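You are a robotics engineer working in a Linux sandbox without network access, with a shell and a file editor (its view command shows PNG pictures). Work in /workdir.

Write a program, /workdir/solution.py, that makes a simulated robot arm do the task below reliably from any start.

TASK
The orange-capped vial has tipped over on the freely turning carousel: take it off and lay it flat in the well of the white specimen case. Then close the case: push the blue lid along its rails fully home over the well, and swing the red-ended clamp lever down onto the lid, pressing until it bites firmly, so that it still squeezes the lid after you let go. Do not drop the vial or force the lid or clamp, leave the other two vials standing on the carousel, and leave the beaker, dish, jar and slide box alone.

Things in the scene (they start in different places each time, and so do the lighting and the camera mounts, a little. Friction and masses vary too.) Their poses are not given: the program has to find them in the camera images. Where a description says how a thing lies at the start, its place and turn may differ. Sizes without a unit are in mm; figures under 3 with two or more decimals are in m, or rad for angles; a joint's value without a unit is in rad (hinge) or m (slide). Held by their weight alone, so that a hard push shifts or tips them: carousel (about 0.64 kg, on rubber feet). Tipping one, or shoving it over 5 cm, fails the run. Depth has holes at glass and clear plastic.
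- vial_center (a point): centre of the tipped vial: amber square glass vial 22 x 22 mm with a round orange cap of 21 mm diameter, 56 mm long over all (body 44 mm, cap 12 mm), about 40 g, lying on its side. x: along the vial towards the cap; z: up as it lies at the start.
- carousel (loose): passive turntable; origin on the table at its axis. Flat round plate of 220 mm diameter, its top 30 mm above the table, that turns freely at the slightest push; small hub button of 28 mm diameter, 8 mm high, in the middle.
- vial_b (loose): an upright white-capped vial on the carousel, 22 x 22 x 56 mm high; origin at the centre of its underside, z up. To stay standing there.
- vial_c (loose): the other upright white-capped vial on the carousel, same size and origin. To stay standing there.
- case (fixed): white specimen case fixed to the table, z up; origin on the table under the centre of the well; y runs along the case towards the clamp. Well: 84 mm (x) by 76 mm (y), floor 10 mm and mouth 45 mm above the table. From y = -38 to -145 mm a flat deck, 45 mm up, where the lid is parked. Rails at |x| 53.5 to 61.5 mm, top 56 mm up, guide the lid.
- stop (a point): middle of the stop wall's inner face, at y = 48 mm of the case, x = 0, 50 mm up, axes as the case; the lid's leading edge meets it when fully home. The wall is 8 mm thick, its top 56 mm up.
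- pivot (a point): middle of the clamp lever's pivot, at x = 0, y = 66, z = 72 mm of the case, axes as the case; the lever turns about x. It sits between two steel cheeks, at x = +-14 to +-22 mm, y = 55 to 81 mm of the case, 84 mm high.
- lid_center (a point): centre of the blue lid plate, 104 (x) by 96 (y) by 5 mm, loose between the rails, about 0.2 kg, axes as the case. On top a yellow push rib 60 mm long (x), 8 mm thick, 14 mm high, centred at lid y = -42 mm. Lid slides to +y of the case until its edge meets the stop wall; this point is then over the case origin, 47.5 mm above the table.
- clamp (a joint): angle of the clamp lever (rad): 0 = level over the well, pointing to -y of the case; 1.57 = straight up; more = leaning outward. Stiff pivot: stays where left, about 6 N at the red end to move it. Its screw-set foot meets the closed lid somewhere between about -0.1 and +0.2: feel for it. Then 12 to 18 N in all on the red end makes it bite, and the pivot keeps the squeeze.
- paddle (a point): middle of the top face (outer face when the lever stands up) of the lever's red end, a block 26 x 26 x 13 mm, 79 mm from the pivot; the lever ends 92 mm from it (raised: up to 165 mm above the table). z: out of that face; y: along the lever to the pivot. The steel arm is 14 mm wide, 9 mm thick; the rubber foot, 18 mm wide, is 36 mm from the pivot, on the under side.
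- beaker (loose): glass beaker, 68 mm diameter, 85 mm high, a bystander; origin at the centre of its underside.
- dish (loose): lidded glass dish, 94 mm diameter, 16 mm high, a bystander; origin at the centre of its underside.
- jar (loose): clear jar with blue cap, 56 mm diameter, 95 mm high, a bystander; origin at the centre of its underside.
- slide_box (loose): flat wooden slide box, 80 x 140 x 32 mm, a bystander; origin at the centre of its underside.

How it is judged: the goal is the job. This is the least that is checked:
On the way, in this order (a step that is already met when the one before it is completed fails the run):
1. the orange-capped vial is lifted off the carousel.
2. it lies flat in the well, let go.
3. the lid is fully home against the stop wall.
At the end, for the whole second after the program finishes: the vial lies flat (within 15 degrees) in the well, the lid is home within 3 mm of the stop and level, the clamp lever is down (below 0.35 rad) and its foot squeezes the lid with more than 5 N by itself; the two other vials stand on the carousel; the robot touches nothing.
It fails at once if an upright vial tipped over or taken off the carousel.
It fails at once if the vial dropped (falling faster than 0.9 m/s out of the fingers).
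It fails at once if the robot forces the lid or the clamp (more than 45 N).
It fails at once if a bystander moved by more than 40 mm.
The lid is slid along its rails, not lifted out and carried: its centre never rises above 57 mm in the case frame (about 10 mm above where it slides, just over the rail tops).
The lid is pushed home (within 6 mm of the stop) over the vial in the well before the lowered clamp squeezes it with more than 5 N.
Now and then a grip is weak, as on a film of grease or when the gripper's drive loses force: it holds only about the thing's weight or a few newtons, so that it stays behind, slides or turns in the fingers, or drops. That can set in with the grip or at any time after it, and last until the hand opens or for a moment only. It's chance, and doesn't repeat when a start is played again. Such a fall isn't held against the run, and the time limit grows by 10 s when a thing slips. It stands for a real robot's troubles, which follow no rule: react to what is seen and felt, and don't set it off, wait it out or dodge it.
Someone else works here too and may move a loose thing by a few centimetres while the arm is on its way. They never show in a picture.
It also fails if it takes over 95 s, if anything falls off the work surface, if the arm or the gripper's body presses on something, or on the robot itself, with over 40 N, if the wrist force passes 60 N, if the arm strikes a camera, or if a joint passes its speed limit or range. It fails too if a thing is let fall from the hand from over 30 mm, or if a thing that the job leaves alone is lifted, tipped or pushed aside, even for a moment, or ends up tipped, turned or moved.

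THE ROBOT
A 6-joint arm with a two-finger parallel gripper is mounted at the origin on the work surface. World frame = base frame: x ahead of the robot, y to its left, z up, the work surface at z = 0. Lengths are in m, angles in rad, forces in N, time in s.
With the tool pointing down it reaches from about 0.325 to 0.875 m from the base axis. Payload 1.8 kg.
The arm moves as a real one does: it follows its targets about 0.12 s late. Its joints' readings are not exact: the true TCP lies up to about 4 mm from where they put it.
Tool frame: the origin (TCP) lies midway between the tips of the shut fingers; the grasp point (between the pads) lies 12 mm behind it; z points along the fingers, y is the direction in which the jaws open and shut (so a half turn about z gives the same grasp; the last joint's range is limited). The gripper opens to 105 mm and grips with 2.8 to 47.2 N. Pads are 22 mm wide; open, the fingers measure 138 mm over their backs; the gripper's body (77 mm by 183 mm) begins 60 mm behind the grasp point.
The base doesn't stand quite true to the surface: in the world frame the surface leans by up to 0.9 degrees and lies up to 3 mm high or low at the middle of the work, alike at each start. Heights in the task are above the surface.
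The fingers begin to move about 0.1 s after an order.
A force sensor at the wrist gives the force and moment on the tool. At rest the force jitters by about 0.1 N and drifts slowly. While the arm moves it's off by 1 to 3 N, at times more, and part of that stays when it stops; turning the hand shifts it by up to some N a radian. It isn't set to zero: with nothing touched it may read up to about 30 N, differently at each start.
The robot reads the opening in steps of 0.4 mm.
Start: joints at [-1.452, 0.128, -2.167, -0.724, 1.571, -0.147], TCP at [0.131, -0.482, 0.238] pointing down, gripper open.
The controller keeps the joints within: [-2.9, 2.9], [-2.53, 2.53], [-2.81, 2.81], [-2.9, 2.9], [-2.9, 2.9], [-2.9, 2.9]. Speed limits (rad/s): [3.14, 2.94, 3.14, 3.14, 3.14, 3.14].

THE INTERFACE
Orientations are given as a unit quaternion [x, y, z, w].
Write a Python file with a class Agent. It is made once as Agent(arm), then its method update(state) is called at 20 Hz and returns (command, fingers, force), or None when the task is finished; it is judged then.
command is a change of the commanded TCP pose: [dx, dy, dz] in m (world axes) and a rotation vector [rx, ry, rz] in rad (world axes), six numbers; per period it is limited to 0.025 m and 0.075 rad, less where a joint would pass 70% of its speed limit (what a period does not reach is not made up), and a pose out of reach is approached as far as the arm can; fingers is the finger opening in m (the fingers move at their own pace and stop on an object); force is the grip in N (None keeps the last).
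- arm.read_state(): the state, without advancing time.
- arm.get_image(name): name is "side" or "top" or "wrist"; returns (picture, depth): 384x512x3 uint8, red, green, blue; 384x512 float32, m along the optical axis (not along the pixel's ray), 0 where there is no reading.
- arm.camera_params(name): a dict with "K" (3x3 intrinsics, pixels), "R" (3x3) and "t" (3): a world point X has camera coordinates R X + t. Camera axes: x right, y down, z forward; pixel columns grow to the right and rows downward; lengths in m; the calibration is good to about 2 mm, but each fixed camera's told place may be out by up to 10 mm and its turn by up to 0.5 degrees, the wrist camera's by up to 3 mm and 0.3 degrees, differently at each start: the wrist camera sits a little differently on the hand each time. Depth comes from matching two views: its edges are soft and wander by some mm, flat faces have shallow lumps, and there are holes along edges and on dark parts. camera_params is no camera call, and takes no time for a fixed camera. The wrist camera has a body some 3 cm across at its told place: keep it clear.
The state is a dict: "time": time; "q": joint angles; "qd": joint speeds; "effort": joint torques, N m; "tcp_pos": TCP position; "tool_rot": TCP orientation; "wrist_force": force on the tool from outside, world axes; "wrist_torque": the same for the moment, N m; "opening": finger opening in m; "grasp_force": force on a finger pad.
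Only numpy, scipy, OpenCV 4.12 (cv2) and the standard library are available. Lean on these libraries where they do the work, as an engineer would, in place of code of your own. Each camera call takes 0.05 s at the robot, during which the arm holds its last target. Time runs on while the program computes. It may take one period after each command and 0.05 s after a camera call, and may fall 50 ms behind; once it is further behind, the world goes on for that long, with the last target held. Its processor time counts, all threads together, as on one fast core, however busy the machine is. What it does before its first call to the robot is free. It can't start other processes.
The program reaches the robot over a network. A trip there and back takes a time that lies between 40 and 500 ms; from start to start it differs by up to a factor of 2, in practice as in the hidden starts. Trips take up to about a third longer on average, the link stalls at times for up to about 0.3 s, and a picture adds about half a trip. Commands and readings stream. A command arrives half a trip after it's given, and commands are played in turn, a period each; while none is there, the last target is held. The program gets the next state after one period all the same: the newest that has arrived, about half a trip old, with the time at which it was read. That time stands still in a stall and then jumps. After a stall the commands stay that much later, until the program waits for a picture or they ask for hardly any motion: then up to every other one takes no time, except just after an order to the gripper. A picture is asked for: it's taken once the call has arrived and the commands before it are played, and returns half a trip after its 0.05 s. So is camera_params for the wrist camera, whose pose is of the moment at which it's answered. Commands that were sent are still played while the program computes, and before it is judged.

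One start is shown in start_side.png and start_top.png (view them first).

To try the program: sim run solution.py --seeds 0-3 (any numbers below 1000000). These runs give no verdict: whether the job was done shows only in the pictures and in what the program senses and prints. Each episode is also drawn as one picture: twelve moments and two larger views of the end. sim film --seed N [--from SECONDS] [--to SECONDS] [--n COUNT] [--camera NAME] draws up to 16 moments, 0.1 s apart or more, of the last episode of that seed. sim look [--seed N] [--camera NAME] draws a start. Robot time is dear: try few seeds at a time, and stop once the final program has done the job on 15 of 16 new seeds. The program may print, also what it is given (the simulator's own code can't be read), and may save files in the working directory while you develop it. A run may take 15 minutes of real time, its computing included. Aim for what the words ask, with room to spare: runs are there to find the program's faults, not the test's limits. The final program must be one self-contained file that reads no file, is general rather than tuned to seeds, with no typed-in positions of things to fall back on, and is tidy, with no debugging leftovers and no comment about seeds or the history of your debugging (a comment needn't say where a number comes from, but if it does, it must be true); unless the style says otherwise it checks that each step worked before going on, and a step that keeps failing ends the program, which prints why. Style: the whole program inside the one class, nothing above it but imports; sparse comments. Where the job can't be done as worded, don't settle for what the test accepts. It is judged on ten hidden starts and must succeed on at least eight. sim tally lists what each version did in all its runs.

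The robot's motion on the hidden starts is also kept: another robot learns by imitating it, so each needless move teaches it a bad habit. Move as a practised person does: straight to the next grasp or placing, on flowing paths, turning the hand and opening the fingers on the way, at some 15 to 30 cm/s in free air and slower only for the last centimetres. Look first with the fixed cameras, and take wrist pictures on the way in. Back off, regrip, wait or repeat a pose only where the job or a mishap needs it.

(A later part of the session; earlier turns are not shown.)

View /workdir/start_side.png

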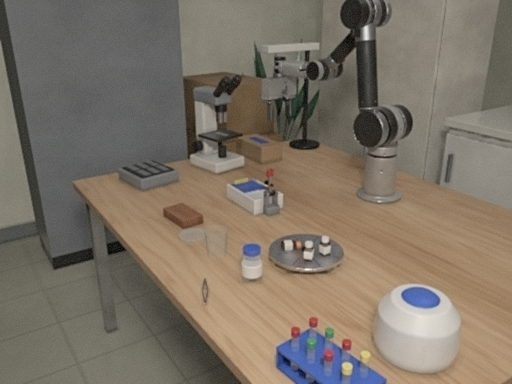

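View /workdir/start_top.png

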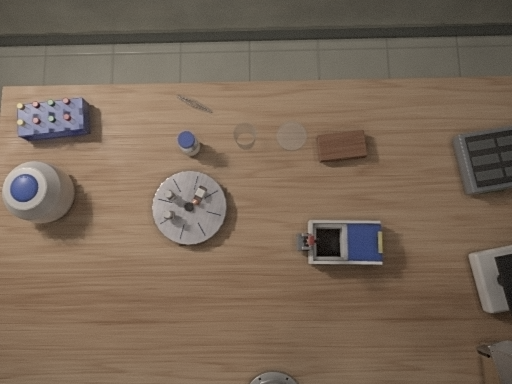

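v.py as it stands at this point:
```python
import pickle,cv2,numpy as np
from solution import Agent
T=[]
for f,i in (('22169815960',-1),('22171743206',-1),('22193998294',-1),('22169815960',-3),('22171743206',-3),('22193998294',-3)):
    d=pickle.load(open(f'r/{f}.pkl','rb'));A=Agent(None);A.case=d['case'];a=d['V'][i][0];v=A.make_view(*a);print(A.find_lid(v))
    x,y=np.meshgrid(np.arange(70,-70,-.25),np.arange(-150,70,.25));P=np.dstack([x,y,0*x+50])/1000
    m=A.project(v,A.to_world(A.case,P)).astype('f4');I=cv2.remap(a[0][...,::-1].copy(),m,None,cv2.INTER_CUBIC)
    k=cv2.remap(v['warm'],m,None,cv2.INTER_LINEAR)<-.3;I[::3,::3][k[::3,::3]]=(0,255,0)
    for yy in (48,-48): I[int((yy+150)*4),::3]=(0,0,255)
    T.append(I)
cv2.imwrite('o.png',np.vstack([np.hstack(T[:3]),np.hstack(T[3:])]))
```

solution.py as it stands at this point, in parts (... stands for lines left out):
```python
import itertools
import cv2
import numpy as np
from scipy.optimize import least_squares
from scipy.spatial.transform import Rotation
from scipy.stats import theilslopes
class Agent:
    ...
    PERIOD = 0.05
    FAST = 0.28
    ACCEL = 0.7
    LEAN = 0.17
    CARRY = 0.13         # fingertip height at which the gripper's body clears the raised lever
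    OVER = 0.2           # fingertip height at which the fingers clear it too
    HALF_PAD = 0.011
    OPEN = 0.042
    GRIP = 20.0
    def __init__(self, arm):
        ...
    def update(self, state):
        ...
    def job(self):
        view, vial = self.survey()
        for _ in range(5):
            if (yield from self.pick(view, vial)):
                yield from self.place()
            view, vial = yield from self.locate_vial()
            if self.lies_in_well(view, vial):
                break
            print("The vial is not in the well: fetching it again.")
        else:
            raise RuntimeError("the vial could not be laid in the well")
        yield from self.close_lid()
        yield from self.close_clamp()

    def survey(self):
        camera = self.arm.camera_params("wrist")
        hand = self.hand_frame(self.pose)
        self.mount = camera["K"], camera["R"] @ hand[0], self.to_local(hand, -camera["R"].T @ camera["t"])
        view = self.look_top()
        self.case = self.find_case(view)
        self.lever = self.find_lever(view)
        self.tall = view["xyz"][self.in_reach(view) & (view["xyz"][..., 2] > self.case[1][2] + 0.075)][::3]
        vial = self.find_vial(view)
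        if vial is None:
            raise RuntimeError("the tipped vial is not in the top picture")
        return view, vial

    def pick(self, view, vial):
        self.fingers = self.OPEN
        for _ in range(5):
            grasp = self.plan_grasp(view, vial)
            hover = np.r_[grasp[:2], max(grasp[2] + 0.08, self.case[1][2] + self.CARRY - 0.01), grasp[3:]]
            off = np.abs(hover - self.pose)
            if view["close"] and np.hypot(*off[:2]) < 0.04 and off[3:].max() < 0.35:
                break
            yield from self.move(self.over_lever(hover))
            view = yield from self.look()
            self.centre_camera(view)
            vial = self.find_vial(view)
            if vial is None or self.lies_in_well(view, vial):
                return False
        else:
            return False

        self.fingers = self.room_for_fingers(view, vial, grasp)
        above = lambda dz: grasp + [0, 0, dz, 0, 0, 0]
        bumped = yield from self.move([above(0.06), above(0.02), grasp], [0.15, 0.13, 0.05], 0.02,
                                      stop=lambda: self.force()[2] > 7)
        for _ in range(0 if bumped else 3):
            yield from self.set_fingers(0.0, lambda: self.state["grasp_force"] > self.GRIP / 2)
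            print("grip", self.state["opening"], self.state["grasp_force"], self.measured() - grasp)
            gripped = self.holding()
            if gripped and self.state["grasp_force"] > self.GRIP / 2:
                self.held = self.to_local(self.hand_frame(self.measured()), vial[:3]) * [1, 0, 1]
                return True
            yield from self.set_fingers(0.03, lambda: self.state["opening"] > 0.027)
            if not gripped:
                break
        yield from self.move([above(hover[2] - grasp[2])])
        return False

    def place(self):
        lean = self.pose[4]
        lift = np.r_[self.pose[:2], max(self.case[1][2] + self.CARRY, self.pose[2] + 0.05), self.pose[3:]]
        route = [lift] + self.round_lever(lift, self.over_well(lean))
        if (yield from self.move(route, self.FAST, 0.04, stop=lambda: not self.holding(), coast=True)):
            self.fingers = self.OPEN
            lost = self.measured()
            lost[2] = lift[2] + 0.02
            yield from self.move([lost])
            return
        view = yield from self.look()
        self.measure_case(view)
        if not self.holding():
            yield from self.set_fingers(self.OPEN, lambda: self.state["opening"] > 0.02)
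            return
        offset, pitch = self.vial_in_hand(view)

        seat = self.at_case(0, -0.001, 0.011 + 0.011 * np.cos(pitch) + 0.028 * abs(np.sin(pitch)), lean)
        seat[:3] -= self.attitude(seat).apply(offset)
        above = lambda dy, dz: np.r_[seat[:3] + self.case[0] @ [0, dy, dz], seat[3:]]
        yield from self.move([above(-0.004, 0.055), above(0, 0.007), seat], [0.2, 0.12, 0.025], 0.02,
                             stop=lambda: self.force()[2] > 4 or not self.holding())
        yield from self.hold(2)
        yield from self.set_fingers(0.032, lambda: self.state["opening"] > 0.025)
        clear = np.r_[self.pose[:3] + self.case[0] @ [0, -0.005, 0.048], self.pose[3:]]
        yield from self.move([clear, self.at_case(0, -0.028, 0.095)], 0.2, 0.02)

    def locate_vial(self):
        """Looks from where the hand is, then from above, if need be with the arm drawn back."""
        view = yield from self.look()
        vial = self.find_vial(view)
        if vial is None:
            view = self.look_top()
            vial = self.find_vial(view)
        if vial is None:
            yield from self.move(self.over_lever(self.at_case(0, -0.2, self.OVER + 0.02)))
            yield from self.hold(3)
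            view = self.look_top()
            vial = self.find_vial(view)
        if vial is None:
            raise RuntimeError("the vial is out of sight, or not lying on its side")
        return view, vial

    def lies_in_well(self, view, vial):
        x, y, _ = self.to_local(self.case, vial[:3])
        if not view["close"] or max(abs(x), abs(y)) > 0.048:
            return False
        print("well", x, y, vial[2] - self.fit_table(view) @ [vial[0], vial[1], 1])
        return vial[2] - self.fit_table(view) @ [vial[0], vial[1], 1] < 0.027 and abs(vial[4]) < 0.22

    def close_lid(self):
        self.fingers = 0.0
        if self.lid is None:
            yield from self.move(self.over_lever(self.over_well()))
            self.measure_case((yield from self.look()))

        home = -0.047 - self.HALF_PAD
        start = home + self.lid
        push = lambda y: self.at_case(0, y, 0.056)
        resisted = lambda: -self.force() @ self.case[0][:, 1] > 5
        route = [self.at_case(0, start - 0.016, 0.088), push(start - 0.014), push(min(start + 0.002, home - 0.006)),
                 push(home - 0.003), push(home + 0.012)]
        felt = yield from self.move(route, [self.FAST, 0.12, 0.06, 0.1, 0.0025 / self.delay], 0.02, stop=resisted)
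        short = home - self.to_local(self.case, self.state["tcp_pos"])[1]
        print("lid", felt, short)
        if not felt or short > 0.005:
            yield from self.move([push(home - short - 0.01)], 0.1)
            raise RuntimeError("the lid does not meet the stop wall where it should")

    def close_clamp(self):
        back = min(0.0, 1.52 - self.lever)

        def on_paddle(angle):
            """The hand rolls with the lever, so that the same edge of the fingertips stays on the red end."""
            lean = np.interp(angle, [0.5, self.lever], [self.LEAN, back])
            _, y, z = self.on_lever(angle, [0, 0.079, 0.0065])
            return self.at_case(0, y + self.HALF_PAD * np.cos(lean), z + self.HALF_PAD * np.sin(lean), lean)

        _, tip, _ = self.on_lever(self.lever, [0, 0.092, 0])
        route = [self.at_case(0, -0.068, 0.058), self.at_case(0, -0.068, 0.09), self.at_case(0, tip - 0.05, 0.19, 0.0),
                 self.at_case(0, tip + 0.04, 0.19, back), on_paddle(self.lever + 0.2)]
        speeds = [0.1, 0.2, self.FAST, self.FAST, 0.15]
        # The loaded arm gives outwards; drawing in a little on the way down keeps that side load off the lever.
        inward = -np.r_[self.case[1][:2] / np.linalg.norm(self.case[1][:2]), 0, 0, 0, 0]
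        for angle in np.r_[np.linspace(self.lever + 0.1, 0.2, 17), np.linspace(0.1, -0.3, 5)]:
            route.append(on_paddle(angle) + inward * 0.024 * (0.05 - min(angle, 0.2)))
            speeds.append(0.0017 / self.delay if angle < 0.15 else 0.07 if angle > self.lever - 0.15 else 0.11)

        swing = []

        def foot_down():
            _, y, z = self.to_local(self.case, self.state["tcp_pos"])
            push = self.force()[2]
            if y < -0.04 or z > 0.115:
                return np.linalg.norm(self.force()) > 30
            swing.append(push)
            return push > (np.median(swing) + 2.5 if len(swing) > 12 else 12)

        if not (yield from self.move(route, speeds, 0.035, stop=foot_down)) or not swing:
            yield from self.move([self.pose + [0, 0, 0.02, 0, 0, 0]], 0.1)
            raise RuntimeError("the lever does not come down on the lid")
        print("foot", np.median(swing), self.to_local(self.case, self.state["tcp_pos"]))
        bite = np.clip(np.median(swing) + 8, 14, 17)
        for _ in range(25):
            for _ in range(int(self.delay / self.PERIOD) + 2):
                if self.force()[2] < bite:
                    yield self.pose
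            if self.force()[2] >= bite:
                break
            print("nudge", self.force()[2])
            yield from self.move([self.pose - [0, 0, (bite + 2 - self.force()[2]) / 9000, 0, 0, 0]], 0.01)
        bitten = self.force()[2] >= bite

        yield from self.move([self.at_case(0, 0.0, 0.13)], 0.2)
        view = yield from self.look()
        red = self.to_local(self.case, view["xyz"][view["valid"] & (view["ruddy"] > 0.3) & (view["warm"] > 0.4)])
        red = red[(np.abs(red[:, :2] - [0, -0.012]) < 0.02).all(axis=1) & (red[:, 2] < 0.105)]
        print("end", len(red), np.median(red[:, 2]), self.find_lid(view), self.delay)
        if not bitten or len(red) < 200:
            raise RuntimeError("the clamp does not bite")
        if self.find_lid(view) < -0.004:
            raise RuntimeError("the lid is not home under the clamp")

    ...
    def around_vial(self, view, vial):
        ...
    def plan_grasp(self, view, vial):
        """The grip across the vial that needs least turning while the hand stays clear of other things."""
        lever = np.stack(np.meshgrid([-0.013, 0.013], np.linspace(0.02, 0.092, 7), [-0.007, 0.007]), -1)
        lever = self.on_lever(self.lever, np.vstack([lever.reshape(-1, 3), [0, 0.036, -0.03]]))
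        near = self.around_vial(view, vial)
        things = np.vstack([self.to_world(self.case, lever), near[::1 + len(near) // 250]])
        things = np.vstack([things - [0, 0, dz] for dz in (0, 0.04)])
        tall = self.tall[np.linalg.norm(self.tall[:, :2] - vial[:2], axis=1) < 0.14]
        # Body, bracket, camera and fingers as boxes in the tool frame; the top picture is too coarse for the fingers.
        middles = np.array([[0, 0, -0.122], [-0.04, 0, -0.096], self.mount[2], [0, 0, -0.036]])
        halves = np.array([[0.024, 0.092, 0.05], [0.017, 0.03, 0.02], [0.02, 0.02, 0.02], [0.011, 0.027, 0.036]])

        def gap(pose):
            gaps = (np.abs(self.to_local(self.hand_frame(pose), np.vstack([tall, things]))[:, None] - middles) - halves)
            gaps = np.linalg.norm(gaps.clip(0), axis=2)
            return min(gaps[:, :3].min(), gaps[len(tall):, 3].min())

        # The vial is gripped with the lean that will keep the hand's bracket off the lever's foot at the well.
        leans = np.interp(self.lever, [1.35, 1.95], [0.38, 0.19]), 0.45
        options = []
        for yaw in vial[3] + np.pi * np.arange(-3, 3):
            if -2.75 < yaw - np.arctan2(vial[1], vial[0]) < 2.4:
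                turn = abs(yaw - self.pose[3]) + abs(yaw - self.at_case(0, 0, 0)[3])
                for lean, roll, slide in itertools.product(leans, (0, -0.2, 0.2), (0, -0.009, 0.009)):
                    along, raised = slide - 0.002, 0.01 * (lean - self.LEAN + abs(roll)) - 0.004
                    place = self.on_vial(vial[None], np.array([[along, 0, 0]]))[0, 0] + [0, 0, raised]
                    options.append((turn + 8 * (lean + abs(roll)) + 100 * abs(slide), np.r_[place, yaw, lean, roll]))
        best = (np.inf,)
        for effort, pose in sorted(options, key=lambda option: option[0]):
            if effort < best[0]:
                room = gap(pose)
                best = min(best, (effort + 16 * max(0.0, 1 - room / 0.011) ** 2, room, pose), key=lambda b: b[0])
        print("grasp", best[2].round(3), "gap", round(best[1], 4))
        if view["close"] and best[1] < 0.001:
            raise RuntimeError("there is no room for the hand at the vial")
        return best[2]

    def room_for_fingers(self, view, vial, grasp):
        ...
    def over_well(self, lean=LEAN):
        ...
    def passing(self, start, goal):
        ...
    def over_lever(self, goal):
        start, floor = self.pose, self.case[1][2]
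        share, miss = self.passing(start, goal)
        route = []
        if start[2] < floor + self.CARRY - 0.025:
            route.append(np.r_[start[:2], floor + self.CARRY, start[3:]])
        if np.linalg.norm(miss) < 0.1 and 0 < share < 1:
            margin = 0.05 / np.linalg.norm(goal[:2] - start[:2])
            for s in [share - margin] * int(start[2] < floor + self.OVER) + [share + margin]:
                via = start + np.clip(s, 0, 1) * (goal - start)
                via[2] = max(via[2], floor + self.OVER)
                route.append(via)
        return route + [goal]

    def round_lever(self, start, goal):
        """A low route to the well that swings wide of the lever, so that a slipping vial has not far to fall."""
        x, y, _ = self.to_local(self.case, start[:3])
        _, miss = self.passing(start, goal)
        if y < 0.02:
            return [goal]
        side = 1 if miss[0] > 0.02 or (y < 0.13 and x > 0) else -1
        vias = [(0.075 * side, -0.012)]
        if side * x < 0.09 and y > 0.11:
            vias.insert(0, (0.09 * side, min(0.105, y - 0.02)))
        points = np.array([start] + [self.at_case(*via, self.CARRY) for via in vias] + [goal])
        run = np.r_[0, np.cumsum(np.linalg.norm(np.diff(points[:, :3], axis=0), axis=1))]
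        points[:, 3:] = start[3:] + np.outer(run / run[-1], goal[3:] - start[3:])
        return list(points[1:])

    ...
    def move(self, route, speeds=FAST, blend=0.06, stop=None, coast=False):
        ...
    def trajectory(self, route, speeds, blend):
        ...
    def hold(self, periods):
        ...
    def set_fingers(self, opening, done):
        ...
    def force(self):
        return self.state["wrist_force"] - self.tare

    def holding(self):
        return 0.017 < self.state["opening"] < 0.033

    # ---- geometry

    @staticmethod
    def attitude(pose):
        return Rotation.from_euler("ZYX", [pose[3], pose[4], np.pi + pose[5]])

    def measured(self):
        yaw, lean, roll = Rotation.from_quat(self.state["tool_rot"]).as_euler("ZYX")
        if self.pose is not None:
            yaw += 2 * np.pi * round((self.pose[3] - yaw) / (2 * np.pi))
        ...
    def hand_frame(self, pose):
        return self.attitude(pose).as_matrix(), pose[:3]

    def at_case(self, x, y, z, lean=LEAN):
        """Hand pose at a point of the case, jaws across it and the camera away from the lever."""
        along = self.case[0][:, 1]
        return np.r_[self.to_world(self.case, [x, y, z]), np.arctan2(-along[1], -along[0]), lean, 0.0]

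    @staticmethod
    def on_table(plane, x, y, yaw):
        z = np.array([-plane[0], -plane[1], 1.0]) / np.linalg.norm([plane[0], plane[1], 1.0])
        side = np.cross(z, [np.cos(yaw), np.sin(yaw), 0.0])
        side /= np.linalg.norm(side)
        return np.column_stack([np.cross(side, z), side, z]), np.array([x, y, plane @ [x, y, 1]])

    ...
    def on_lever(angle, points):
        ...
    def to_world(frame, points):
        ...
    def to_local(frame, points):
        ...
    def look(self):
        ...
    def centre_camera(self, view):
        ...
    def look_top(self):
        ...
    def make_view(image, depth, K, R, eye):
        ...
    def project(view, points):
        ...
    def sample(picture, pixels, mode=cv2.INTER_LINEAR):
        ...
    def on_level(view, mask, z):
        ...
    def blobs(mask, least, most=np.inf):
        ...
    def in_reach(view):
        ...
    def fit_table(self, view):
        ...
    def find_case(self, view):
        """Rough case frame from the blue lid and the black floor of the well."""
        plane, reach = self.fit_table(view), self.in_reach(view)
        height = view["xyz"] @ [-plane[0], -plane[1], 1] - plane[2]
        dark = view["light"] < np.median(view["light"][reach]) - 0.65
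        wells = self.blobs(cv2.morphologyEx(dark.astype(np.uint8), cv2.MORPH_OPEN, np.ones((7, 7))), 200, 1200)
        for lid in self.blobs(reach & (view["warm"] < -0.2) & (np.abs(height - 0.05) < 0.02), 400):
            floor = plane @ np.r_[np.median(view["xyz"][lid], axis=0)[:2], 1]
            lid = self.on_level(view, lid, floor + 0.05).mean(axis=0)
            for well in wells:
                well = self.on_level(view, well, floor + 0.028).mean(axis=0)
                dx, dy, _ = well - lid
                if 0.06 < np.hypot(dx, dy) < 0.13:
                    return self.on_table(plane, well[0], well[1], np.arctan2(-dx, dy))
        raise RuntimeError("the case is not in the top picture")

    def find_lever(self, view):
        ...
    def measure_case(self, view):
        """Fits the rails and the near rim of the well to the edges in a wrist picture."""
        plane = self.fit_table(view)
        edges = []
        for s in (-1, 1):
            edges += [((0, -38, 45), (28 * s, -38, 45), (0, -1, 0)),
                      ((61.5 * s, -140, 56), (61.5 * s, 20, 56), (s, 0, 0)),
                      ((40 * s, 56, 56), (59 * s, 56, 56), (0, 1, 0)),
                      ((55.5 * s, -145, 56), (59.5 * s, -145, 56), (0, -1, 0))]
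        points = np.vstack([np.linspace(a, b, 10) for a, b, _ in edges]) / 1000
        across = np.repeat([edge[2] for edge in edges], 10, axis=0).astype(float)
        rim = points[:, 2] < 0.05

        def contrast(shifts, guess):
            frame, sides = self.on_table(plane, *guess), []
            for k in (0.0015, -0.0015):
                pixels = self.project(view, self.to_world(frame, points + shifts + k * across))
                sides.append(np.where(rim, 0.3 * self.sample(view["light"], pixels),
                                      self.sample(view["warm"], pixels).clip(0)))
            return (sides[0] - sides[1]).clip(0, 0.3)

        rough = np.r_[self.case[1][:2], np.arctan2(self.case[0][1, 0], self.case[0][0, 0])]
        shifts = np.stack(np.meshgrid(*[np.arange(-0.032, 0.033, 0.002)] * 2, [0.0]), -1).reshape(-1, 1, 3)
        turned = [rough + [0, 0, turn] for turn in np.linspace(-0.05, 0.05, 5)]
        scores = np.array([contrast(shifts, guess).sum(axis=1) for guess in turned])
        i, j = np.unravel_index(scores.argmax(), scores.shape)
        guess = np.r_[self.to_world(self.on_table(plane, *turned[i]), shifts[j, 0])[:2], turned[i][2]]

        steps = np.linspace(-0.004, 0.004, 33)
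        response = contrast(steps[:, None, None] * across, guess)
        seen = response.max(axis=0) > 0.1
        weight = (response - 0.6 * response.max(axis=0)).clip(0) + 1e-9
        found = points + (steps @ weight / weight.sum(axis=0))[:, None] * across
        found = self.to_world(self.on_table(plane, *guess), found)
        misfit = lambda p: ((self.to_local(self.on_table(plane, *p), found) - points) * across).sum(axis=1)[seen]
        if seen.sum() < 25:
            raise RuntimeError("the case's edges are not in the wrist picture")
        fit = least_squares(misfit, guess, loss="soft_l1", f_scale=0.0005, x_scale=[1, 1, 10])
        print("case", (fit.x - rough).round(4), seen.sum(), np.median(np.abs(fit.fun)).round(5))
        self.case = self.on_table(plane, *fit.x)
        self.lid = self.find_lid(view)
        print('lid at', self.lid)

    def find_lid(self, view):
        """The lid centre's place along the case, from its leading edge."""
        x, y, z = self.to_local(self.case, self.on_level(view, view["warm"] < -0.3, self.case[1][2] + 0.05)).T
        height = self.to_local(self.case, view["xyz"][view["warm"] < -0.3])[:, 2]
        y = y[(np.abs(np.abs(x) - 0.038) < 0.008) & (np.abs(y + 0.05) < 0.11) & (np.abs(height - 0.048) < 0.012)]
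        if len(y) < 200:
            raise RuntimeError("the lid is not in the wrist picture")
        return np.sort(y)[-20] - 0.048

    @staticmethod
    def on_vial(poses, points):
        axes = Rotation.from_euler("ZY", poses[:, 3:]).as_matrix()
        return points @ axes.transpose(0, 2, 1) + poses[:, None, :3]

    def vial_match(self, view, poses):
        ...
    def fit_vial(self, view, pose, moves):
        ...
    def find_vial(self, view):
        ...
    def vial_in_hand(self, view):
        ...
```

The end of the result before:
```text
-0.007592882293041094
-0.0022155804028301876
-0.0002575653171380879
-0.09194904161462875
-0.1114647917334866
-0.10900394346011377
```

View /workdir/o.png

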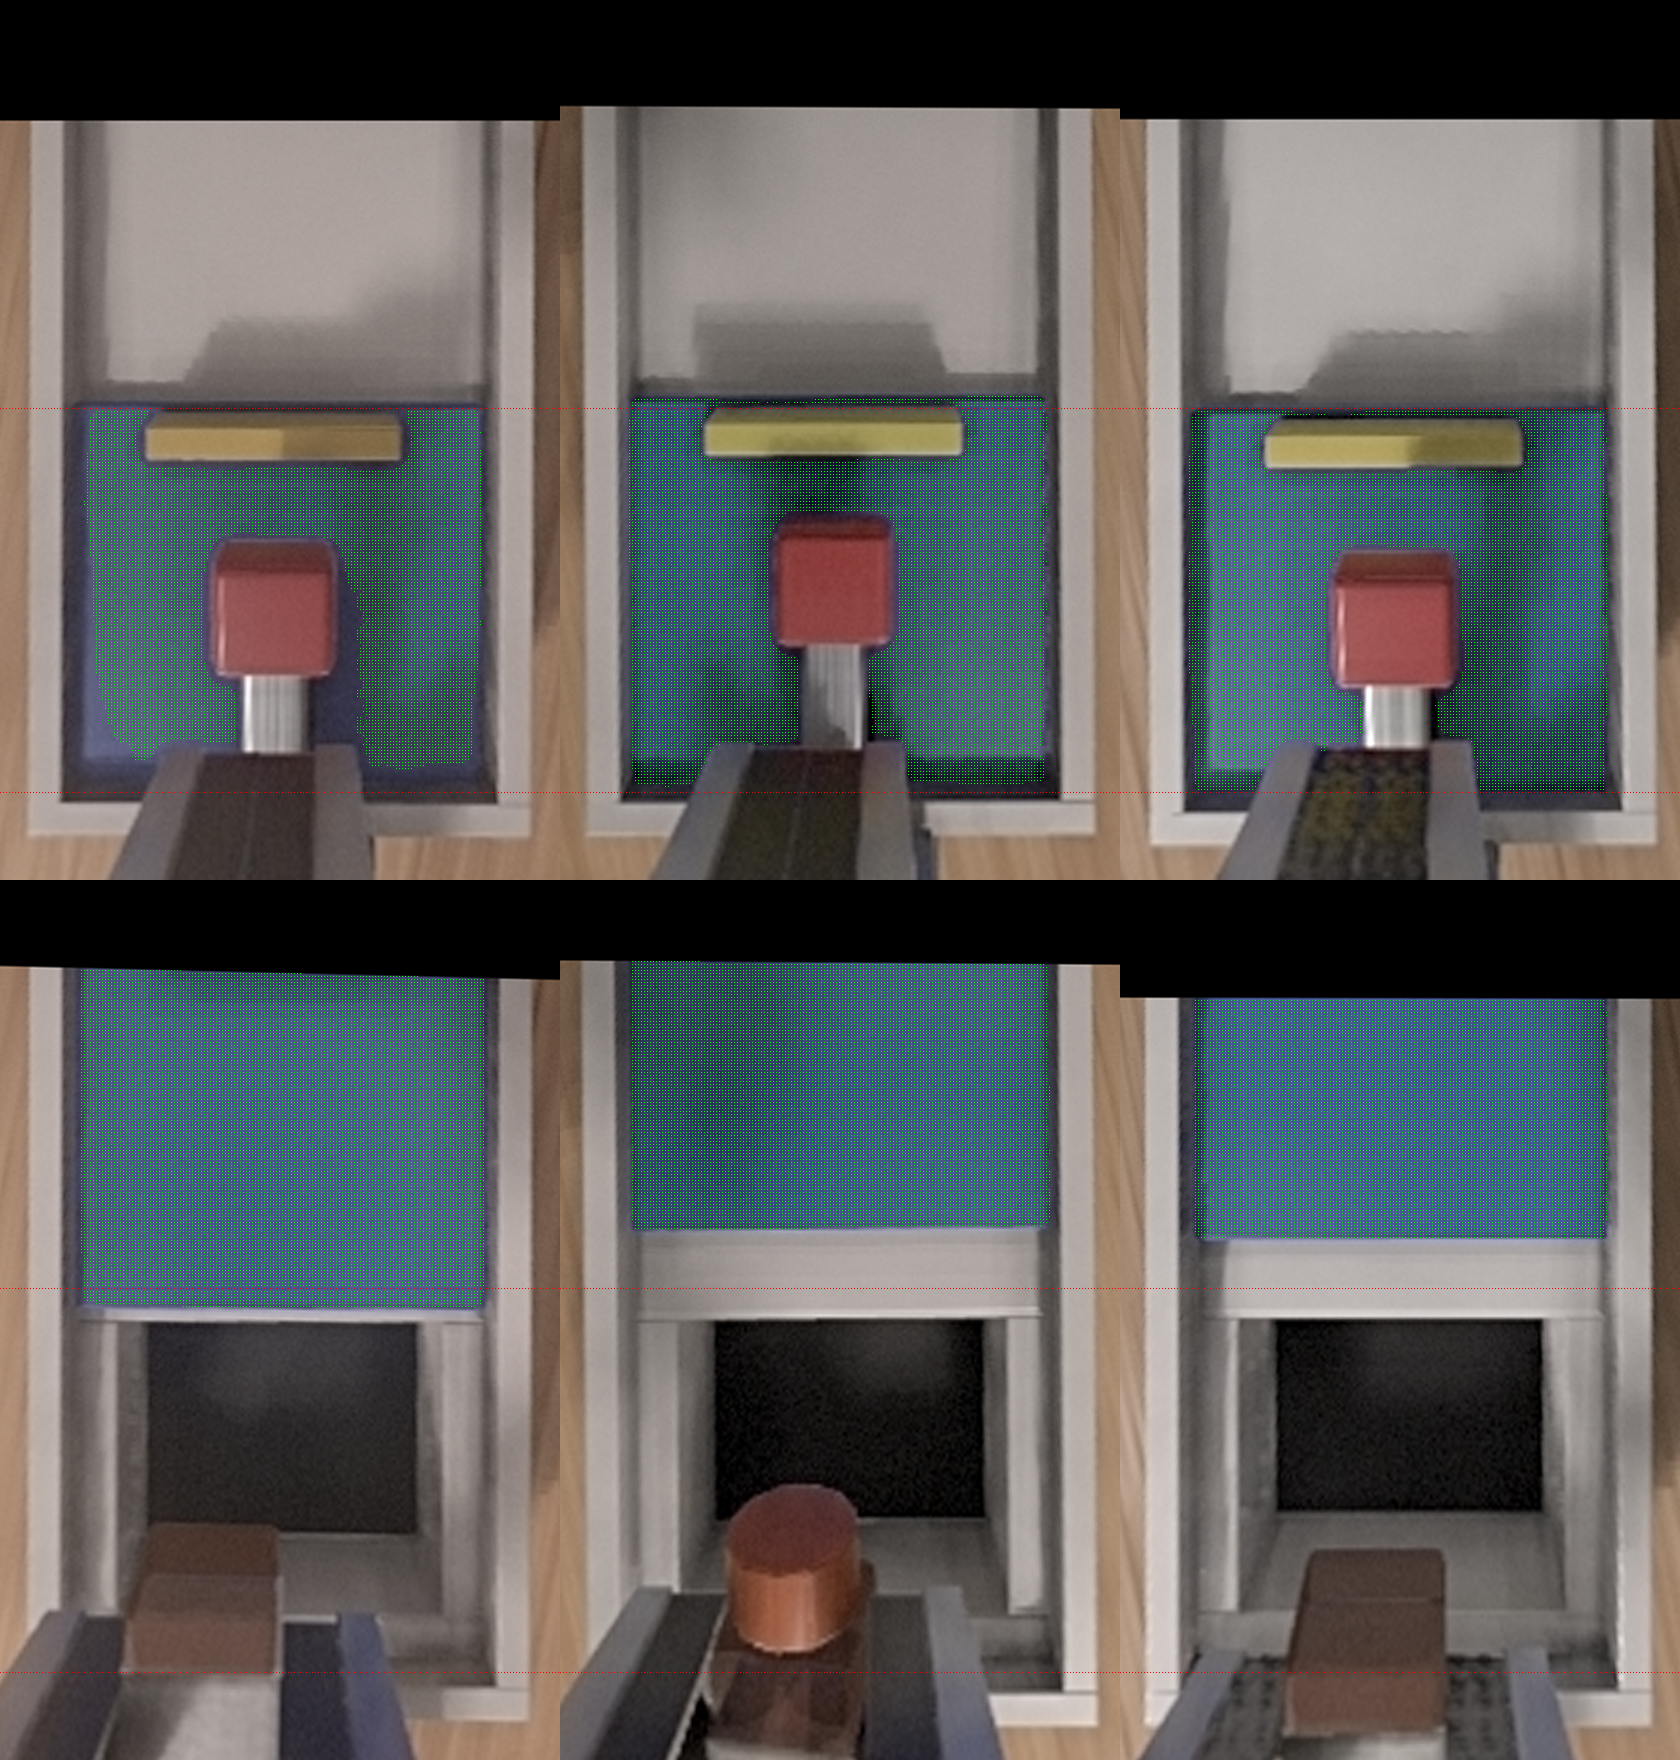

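```bash
cd /workdir; python3 - <<'E'
import re
s=open('solution.py').read()
def between(a,b,new):
    global s
    i=s.index(a);j=s.index(b,i);s=s[:i]+new+s[j:]
def rep(a,b):
    global s
    assert a in s,a
    s=s.replace(a,b)
s=re.sub(r'\n *print\(["\'](grip|well|lid|foot|nudge|end|grasp|free|resync|case|lid at|vial|in hand)["\'].*','',s)
between("    def find_lid(","    @staticmethod\n    def on_vial",'''    def find_lid(self, view):
        """Where the blue of the lid begins and ends along the case, or None."""
        blue = view["warm"] < -0.15
        x, y, _ = self.to_local(self.case, self.on_level(view, blue, self.case[1][2] + 0.05)).T
        z = self.to_local(self.case, view["xyz"][blue])[:, 2]
        y = np.sort(y[(np.abs(np.abs(x) - 0.038) < 0.008) & (np.abs(y + 0.06) < 0.12) & (np.abs(z - 0.05) < 0.008)])
        return (y[30], y[-30]) if len(y) > 300 else None

''')
rep("        self.lid = self.find_lid(view)\n","""        self.lid = self.find_lid(view)
        if self.lid is None:
            raise RuntimeError("the lid is not in the wrist picture")
""")
rep("def close_lid(self):","def close_lid(self, view):");rep("yield from self.close_lid()","yield from self.close_lid(view)")
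rep('''            self.measure_case((yield from self.look()))
''','''            view = yield from self.look()
            self.measure_case(view)
''')
rep("start = home + self.lid\n","start = home + min(self.lid[1], (self.find_lid(view) or self.lid)[1]) - 0.048\n")
rep('''        if self.find_lid(view) < -0.004:
            raise RuntimeError("the lid is not home under the clamp")
''','''        lid = self.find_lid(view)
        if lid is None or lid[0] < -0.054:
            raise RuntimeError("the lid is not home under the clamp")
        print(f"Done: vial in the well, lid home, clamp pressed with {pressed:.0f} N or more.")
''')
rep("        bitten = self.force()[2] >= bite\n","        pressed = self.force()[2]\n");rep("if not bitten or","if pressed < bite or")
rep("0.0017 / self.delay","0.0025 / self.delay");rep("/ 9000","/ 6000")
rep("< 0.027 and abs(vial[4]) < 0.22","< 0.0265")
rep("0.01 * (lean - self.LEAN + abs(roll)) - 0.004","0.011 * lean + 0.03 * abs(roll) - 0.006")
rep("for dz in (0, 0.04)]","for dz in (0, 0.04, 0.08)]")
rep('if view["close"] and best[1] < 0.001:','if best[1] < 0.001:')
rep("np.linalg.norm(miss) < 0.1 and","np.linalg.norm(miss) < 0.08 and")
rep("self.over_lever(self.at_case(0, -0.2, self.OVER + 0.02))","self.over_lever(self.home)")
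rep('''        camera = self.arm.camera_params("wrist")
''','''        self.home = self.pose
        camera = self.arm.camera_params("wrist")
''')
rep("above(0, 0.007), seat], [0.2, 0.12, 0.025]","above(0, 0.007), seat], [0.18, 0.09, 0.03]")
between("    def round_lever(","        points = np.array([start]",'''    def round_lever(self, start, goal):
        """A low route to the well that swings wide of the lever, so that a slipping vial lands on open table."""
        x, y, _ = self.to_local(self.case, start[:3])
        if y < 0.02:
            return [goal]
        side = 1 if self.passing(start, goal)[1][0] > 0.02 or (y < 0.13 and x > 0) else -1
        vias = [(0.1 * side, -0.012)]
        if side * x < 0.12 and y > 0.12:
            vias.insert(0, (0.12 * side, min(0.11, y - 0.03)))
''')
rep("(yield from self.move(route, self.FAST, 0.04, stop","(yield from self.move(route, self.FAST, 0.05, stop")
rep('(view["warm"] < -0.2) &','(view["warm"] < -0.15) &')
open('solution.py','w').write(s)
d=open('dev.py').read()
d+='''
def spy(name,fmt):
    f=getattr(Base,name)
    def g(s,*a):
        r=f(s,*a);print(' ',name,fmt(s,r));return r
    setattr(Base,name,g)
spy('plan_grasp',lambda s,r:r);spy('room_for_fingers',lambda s,r:r);spy('find_lid',lambda s,r:np.array(r));spy('vial_in_hand',lambda s,r:(r[0],round(float(r[1]),2),'lever %.2f'%s.lever))
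'''
open('dev.py','w').write(d)
E
cat solution.py | sed -n 1,330p; cat > v.py <<'E'
import pickle,glob,cv2,numpy as np
from solution import Agent
np.set_printoptions(suppress=True,precision=3,linewidth=200)
A=Agent(None)
for f in sorted(glob.glob('d/p*')):
    im,dp,c=pickle.load(open(f,'rb'))['top'];v=A.make_view(im,dp,c['K'],c['R'],-c['R'].T@c['t']);A.case=A.find_case(v)
    g=lambda n,p:np.median(A.sample(v[n],A.project(v,A.to_world(A.case,np.array(p)+np.random.uniform(-1,1,(50,3))*[.02,.02,0]))))
    p=A.find_vial(v);cap=A.project(v,A.on_vial(p[None],np.array([[.022,0,.01],[.022,.003,.01],[.022,-.003,.01]])))
    print(np.array([g('light',[0,0,.01])-np.median(v['light'][A.in_reach(v)]),g('warm',[0,-.1,.05]),A.sample(v['ruddy'],cap).mean(),A.sample(v['warm'],cap).mean(),A.vial_match(v,p[None])[0]]),(v['ruddy']>.07)[int(cap[0,0,1])-4:int(cap[0,0,1])+5,int(cap[0,0,0])-4:int(cap[0,0,0])+5].sum())
E
python3 v.py
```

```text
import itertools

import cv2
import numpy as np
from scipy.optimize import least_squares
from scipy.spatial.transform import Rotation
from scipy.stats import theilslopes


class Agent:
    """Lays the tipped vial in the case, slides the lid home and clamps it.

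    A hand pose is [x, y, z, yaw, lean, roll]; a positive lean tips the hand towards its camera.
    A vial pose is [x, y, z, yaw, pitch]. A frame is (axes, origin).
    """

    PERIOD = 0.05
    FAST = 0.28
    ACCEL = 0.7
    LEAN = 0.17
    CARRY = 0.13         # fingertip height at which the gripper's body clears the raised lever
    OVER = 0.2           # fingertip height at which the fingers clear it too
    HALF_PAD = 0.011
    OPEN = 0.042
    GRIP = 20.0

    def __init__(self, arm):
        cv2.setNumThreads(1)
        self.arm = arm
        self.fingers = 0.105
        self.state = self.pose = self.lid = None
        self.backlog = 0.0    # commands held up by stalls of the link
        self.delay = 0.7      # from a touch to the arm's answer to it
        self.steps = self.job()

    def update(self, state):
        if self.state is not None and state["time"] <= self.state["time"]:
            self.backlog += 1
        self.state = state
        if self.pose is None:
            self.pose = self.measured()
        try:
            goal = next(self.steps)
        except StopIteration:
            return None
        except RuntimeError as reason:
            print("Stopped:", reason)
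            return None
        turn = (self.attitude(goal) * self.attitude(self.pose).inv()).as_rotvec()
        command = np.r_[goal[:3] - self.pose[:3], turn]
        self.pose = goal
        return command, self.fingers, self.GRIP

    # ---- the job

    def job(self):
        view, vial = self.survey()
        for _ in range(5):
            if (yield from self.pick(view, vial)):
                yield from self.place()
            view, vial = yield from self.locate_vial()
            if self.lies_in_well(view, vial):
                break
            print("The vial is not in the well: fetching it again.")
        else:
            raise RuntimeError("the vial could not be laid in the well")
        yield from self.close_lid(view)
        yield from self.close_clamp()

    def survey(self):
        self.home = self.pose
        camera = self.arm.camera_params("wrist")
        hand = self.hand_frame(self.pose)
        self.mount = camera["K"], camera["R"] @ hand[0], self.to_local(hand, -camera["R"].T @ camera["t"])
        view = self.look_top()
        self.case = self.find_case(view)
        self.lever = self.find_lever(view)
        self.tall = view["xyz"][self.in_reach(view) & (view["xyz"][..., 2] > self.case[1][2] + 0.075)][::3]
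        vial = self.find_vial(view)
        if vial is None:
            raise RuntimeError("the tipped vial is not in the top picture")
        return view, vial

    def pick(self, view, vial):
        self.fingers = self.OPEN
        for _ in range(5):
            grasp = self.plan_grasp(view, vial)
            hover = np.r_[grasp[:2], max(grasp[2] + 0.08, self.case[1][2] + self.CARRY - 0.01), grasp[3:]]
            off = np.abs(hover - self.pose)
            if view["close"] and np.hypot(*off[:2]) < 0.04 and off[3:].max() < 0.35:
                break
            yield from self.move(self.over_lever(hover))
            view = yield from self.look()
            self.centre_camera(view)
            vial = self.find_vial(view)
            if vial is None or self.lies_in_well(view, vial):
                return False
        else:
            return False

        self.fingers = self.room_for_fingers(view, vial, grasp)
        above = lambda dz: grasp + [0, 0, dz, 0, 0, 0]
        bumped = yield from self.move([above(0.06), above(0.02), grasp], [0.15, 0.13, 0.05], 0.02,
                                      stop=lambda: self.force()[2] > 7)
        for _ in range(0 if bumped else 3):
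            yield from self.set_fingers(0.0, lambda: self.state["grasp_force"] > self.GRIP / 2)
            gripped = self.holding()
            if gripped and self.state["grasp_force"] > self.GRIP / 2:
                self.held = self.to_local(self.hand_frame(self.measured()), vial[:3]) * [1, 0, 1]
                return True
            yield from self.set_fingers(0.03, lambda: self.state["opening"] > 0.027)
            if not gripped:
                break
        yield from self.move([above(hover[2] - grasp[2])])
        return False

    def place(self):
        lean = self.pose[4]
        lift = np.r_[self.pose[:2], max(self.case[1][2] + self.CARRY, self.pose[2] + 0.05), self.pose[3:]]
        route = [lift] + self.round_lever(lift, self.over_well(lean))
        if (yield from self.move(route, self.FAST, 0.05, stop=lambda: not self.holding(), coast=True)):
            self.fingers = self.OPEN
            lost = self.measured()
            lost[2] = lift[2] + 0.02
            yield from self.move([lost])
            return
        view = yield from self.look()
        self.measure_case(view)
        if not self.holding():
            yield from self.set_fingers(self.OPEN, lambda: self.state["opening"] > 0.02)
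            return
        offset, pitch = self.vial_in_hand(view)

        seat = self.at_case(0, -0.001, 0.011 + 0.011 * np.cos(pitch) + 0.028 * abs(np.sin(pitch)), lean)
        seat[:3] -= self.attitude(seat).apply(offset)
        above = lambda dy, dz: np.r_[seat[:3] + self.case[0] @ [0, dy, dz], seat[3:]]
        yield from self.move([above(-0.004, 0.055), above(0, 0.007), seat], [0.18, 0.09, 0.03], 0.02,
                             stop=lambda: self.force()[2] > 4 or not self.holding())
        yield from self.hold(2)
        yield from self.set_fingers(0.032, lambda: self.state["opening"] > 0.025)
        clear = np.r_[self.pose[:3] + self.case[0] @ [0, -0.005, 0.048], self.pose[3:]]
        yield from self.move([clear, self.at_case(0, -0.028, 0.095)], 0.2, 0.02)

    def locate_vial(self):
        """Looks from where the hand is, then from above, if need be with the arm drawn back."""
        view = yield from self.look()
        vial = self.find_vial(view)
        if vial is None:
            view = self.look_top()
            vial = self.find_vial(view)
        if vial is None:
            yield from self.move(self.over_lever(self.home))
            yield from self.hold(3)
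            view = self.look_top()
            vial = self.find_vial(view)
        if vial is None:
            raise RuntimeError("the vial is out of sight, or not lying on its side")
        return view, vial

    def lies_in_well(self, view, vial):
        x, y, _ = self.to_local(self.case, vial[:3])
        if not view["close"] or max(abs(x), abs(y)) > 0.048:
            return False
        return vial[2] - self.fit_table(view) @ [vial[0], vial[1], 1] < 0.0265

    def close_lid(self, view):
        self.fingers = 0.0
        if self.lid is None:
            yield from self.move(self.over_lever(self.over_well()))
            view = yield from self.look()
            self.measure_case(view)

        home = -0.047 - self.HALF_PAD
        start = home + min(self.lid[1], (self.find_lid(view) or self.lid)[1]) - 0.048
        push = lambda y: self.at_case(0, y, 0.056)
        resisted = lambda: -self.force() @ self.case[0][:, 1] > 5
        route = [self.at_case(0, start - 0.016, 0.088), push(start - 0.014), push(min(start + 0.002, home - 0.006)),
                 push(home - 0.003), push(home + 0.012)]
        felt = yield from self.move(route, [self.FAST, 0.12, 0.06, 0.1, 0.0025 / self.delay], 0.02, stop=resisted)
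        short = home - self.to_local(self.case, self.state["tcp_pos"])[1]
        if not felt or short > 0.005:
            yield from self.move([push(home - short - 0.01)], 0.1)
            raise RuntimeError("the lid does not meet the stop wall where it should")

    def close_clamp(self):
        back = min(0.0, 1.52 - self.lever)

        def on_paddle(angle):
            """The hand rolls with the lever, so that the same edge of the fingertips stays on the red end."""
            lean = np.interp(angle, [0.5, self.lever], [self.LEAN, back])
            _, y, z = self.on_lever(angle, [0, 0.079, 0.0065])
            return self.at_case(0, y + self.HALF_PAD * np.cos(lean), z + self.HALF_PAD * np.sin(lean), lean)

        _, tip, _ = self.on_lever(self.lever, [0, 0.092, 0])
        route = [self.at_case(0, -0.068, 0.058), self.at_case(0, -0.068, 0.09), self.at_case(0, tip - 0.05, 0.19, 0.0),
                 self.at_case(0, tip + 0.04, 0.19, back), on_paddle(self.lever + 0.2)]
        speeds = [0.1, 0.2, self.FAST, self.FAST, 0.15]
        # The loaded arm gives outwards; drawing in a little on the way down keeps that side load off the lever.
        inward = -np.r_[self.case[1][:2] / np.linalg.norm(self.case[1][:2]), 0, 0, 0, 0]
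        for angle in np.r_[np.linspace(self.lever + 0.1, 0.2, 17), np.linspace(0.1, -0.3, 5)]:
            route.append(on_paddle(angle) + inward * 0.024 * (0.05 - min(angle, 0.2)))
            speeds.append(0.0025 / self.delay if angle < 0.15 else 0.07 if angle > self.lever - 0.15 else 0.11)

        swing = []

        def foot_down():
            _, y, z = self.to_local(self.case, self.state["tcp_pos"])
            push = self.force()[2]
            if y < -0.04 or z > 0.115:
                return np.linalg.norm(self.force()) > 30
            swing.append(push)
            return push > (np.median(swing) + 2.5 if len(swing) > 12 else 12)

        if not (yield from self.move(route, speeds, 0.035, stop=foot_down)) or not swing:
            yield from self.move([self.pose + [0, 0, 0.02, 0, 0, 0]], 0.1)
            raise RuntimeError("the lever does not come down on the lid")
        bite = np.clip(np.median(swing) + 8, 14, 17)
        for _ in range(25):
            for _ in range(int(self.delay / self.PERIOD) + 2):
                if self.force()[2] < bite:
                    yield self.pose
            if self.force()[2] >= bite:
                break
            yield from self.move([self.pose - [0, 0, (bite + 2 - self.force()[2]) / 6000, 0, 0, 0]], 0.01)
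        pressed = self.force()[2]

        yield from self.move([self.at_case(0, 0.0, 0.13)], 0.2)
        view = yield from self.look()
        red = self.to_local(self.case, view["xyz"][view["valid"] & (view["ruddy"] > 0.3) & (view["warm"] > 0.4)])
        red = red[(np.abs(red[:, :2] - [0, -0.012]) < 0.02).all(axis=1) & (red[:, 2] < 0.105)]
        if pressed < bite or len(red) < 200:
            raise RuntimeError("the clamp does not bite")
        lid = self.find_lid(view)
        if lid is None or lid[0] < -0.054:
            raise RuntimeError("the lid is not home under the clamp")
        print(f"Done: vial in the well, lid home, clamp pressed with {pressed:.0f} N or more.")

    # ---- planning

    def around_vial(self, view, vial):
        """Points of the things that a close view shows near the vial and higher than its middle."""
        if not view["close"]:
            return np.empty((0, 3))
        sharp = cv2.morphologyEx(view["xyz"][..., 2].copy(), cv2.MORPH_GRADIENT, np.ones((3, 3))) < 0.006
        points = view["xyz"][::2, ::2][(view["valid"] & sharp)[::2, ::2]]
        points = points[(points[:, 2] > vial[2] + 0.002) & (points[:, 2] < self.pose[2] - 0.025)]
        x, y, _ = np.abs(self.to_local((Rotation.from_euler("z", vial[3]).as_matrix(), vial[:3]), points)).T
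        return points[((x > 0.042) | (y > 0.019)) & (np.hypot(x, y) < 0.11)]

    def plan_grasp(self, view, vial):
        """The grip across the vial that needs least turning while the hand stays clear of other things."""
        lever = np.stack(np.meshgrid([-0.013, 0.013], np.linspace(0.02, 0.092, 7), [-0.007, 0.007]), -1)
        lever = self.on_lever(self.lever, np.vstack([lever.reshape(-1, 3), [0, 0.036, -0.03]]))
        near = self.around_vial(view, vial)
        things = np.vstack([self.to_world(self.case, lever), near[::1 + len(near) // 250]])
        things = np.vstack([things - [0, 0, dz] for dz in (0, 0.04, 0.08)])
        tall = self.tall[np.linalg.norm(self.tall[:, :2] - vial[:2], axis=1) < 0.14]
        # Body, bracket, camera and fingers as boxes in the tool frame; the top picture is too coarse for the fingers.
        middles = np.array([[0, 0, -0.122], [-0.04, 0, -0.096], self.mount[2], [0, 0, -0.036]])
        halves = np.array([[0.024, 0.092, 0.05], [0.017, 0.03, 0.02], [0.02, 0.02, 0.02], [0.011, 0.027, 0.036]])

        def gap(pose):
            gaps = (np.abs(self.to_local(self.hand_frame(pose), np.vstack([tall, things]))[:, None] - middles) - halves)
            gaps = np.linalg.norm(gaps.clip(0), axis=2)
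            return min(gaps[:, :3].min(), gaps[len(tall):, 3].min())

        # The vial is gripped with the lean that will keep the hand's bracket off the lever's foot at the well.
        leans = np.interp(self.lever, [1.35, 1.95], [0.38, 0.19]), 0.45
        options = []
        for yaw in vial[3] + np.pi * np.arange(-3, 3):
            if -2.75 < yaw - np.arctan2(vial[1], vial[0]) < 2.4:
                turn = abs(yaw - self.pose[3]) + abs(yaw - self.at_case(0, 0, 0)[3])
                for lean, roll, slide in itertools.product(leans, (0, -0.2, 0.2), (0, -0.009, 0.009)):
                    along, raised = slide - 0.002, 0.011 * lean + 0.03 * abs(roll) - 0.006
                    place = self.on_vial(vial[None], np.array([[along, 0, 0]]))[0, 0] + [0, 0, raised]
                    options.append((turn + 8 * (lean + abs(roll)) + 100 * abs(slide), np.r_[place, yaw, lean, roll]))
        best = (np.inf,)
        for effort, pose in sorted(options, key=lambda option: option[0]):
            if effort < best[0]:
                room = gap(pose)
                best = min(best, (effort + 16 * max(0.0, 1 - room / 0.011) ** 2, room, pose), key=lambda b: b[0])
        if best[1] < 0.001:
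            raise RuntimeError("there is no room for the hand at the vial")
        return best[2]

    def room_for_fingers(self, view, vial, grasp):
        """The opening that leaves as much room outside the fingers as inside."""
        x, y, _ = np.abs(self.to_local(self.hand_frame(grasp), self.around_vial(view, vial))).T
        beside = np.sort(y[x < 0.02])
        return np.clip(beside[5] - 0.005, 0.029, self.OPEN) if len(beside) > 5 else self.OPEN

    def over_well(self, lean=LEAN):
        return self.at_case(0, np.interp(self.lever, [1.35, 1.75], [-0.028, -0.01]), self.CARRY - 0.005, lean)

    def passing(self, start, goal):
        """How far along a straight move the lever's end is passed, and the hand's offset from it there."""
        tip = self.on_lever(self.lever, [0, 0.07, 0])
        a, b = (self.to_local(self.case, p[:3])[:2] - tip[:2] for p in (start, goal))
        share = np.clip(-a @ (b - a) / ((b - a) @ (b - a) + 1e-9), 0, 1)
        return share, a + share * (b - a)

    def over_lever(self, goal):
        start, floor = self.pose, self.case[1][2]
        share, miss = self.passing(start, goal)
        route = []
        if start[2] < floor + self.CARRY - 0.025:
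            route.append(np.r_[start[:2], floor + self.CARRY, start[3:]])
        if np.linalg.norm(miss) < 0.08 and 0 < share < 1:
            margin = 0.05 / np.linalg.norm(goal[:2] - start[:2])
            for s in [share - margin] * int(start[2] < floor + self.OVER) + [share + margin]:
                via = start + np.clip(s, 0, 1) * (goal - start)
                via[2] = max(via[2], floor + self.OVER)
                route.append(via)
        return route + [goal]

    def round_lever(self, start, goal):
        """A low route to the well that swings wide of the lever, so that a slipping vial lands on open table."""
        x, y, _ = self.to_local(self.case, start[:3])
        if y < 0.02:
            return [goal]
        side = 1 if self.passing(start, goal)[1][0] > 0.02 or (y < 0.13 and x > 0) else -1
        vias = [(0.1 * side, -0.012)]
        if side * x < 0.12 and y > 0.12:
            vias.insert(0, (0.12 * side, min(0.11, y - 0.03)))
        points = np.array([start] + [self.at_case(*via, self.CARRY) for via in vias] + [goal])
        run = np.r_[0, np.cumsum(np.linalg.norm(np.diff(points[:, :3], axis=0), axis=1))]
        points[:, 3:] = start[3:] + np.outer(run / run[-1], goal[3:] - start[3:])
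        return list(points[1:])

    # ---- motion
[-1.497 -0.518  0.106  0.423  0.818] 41
[-1.603 -0.676  0.16   0.385  0.791] 55
[-1.708 -0.582  0.152  0.437  0.807] 72
[-1.419 -0.664  0.204  0.402  0.753] 78
[-1.561 -0.582  0.185  0.425  0.785] 81
[-1.747 -0.59   0.163  0.412  0.8  ] 63
[-1.725 -0.591  0.123  0.425  0.775] 41
[-1.018 -0.393  0.121  0.396  0.748] 65
[-1.578 -0.658  0.145  0.389  0.774] 65
[-1.455 -0.545  0.139  0.458  0.84 ] 72
[-1.698 -0.654  0.173  0.45   0.8  ] 73
[-1.212 -0.592  0.174  0.399  0.749] 77
[-1.019 -0.531  0.131  0.329  0.718] 62
[-1.341 -0.645  0.124  0.427  0.765] 67
```

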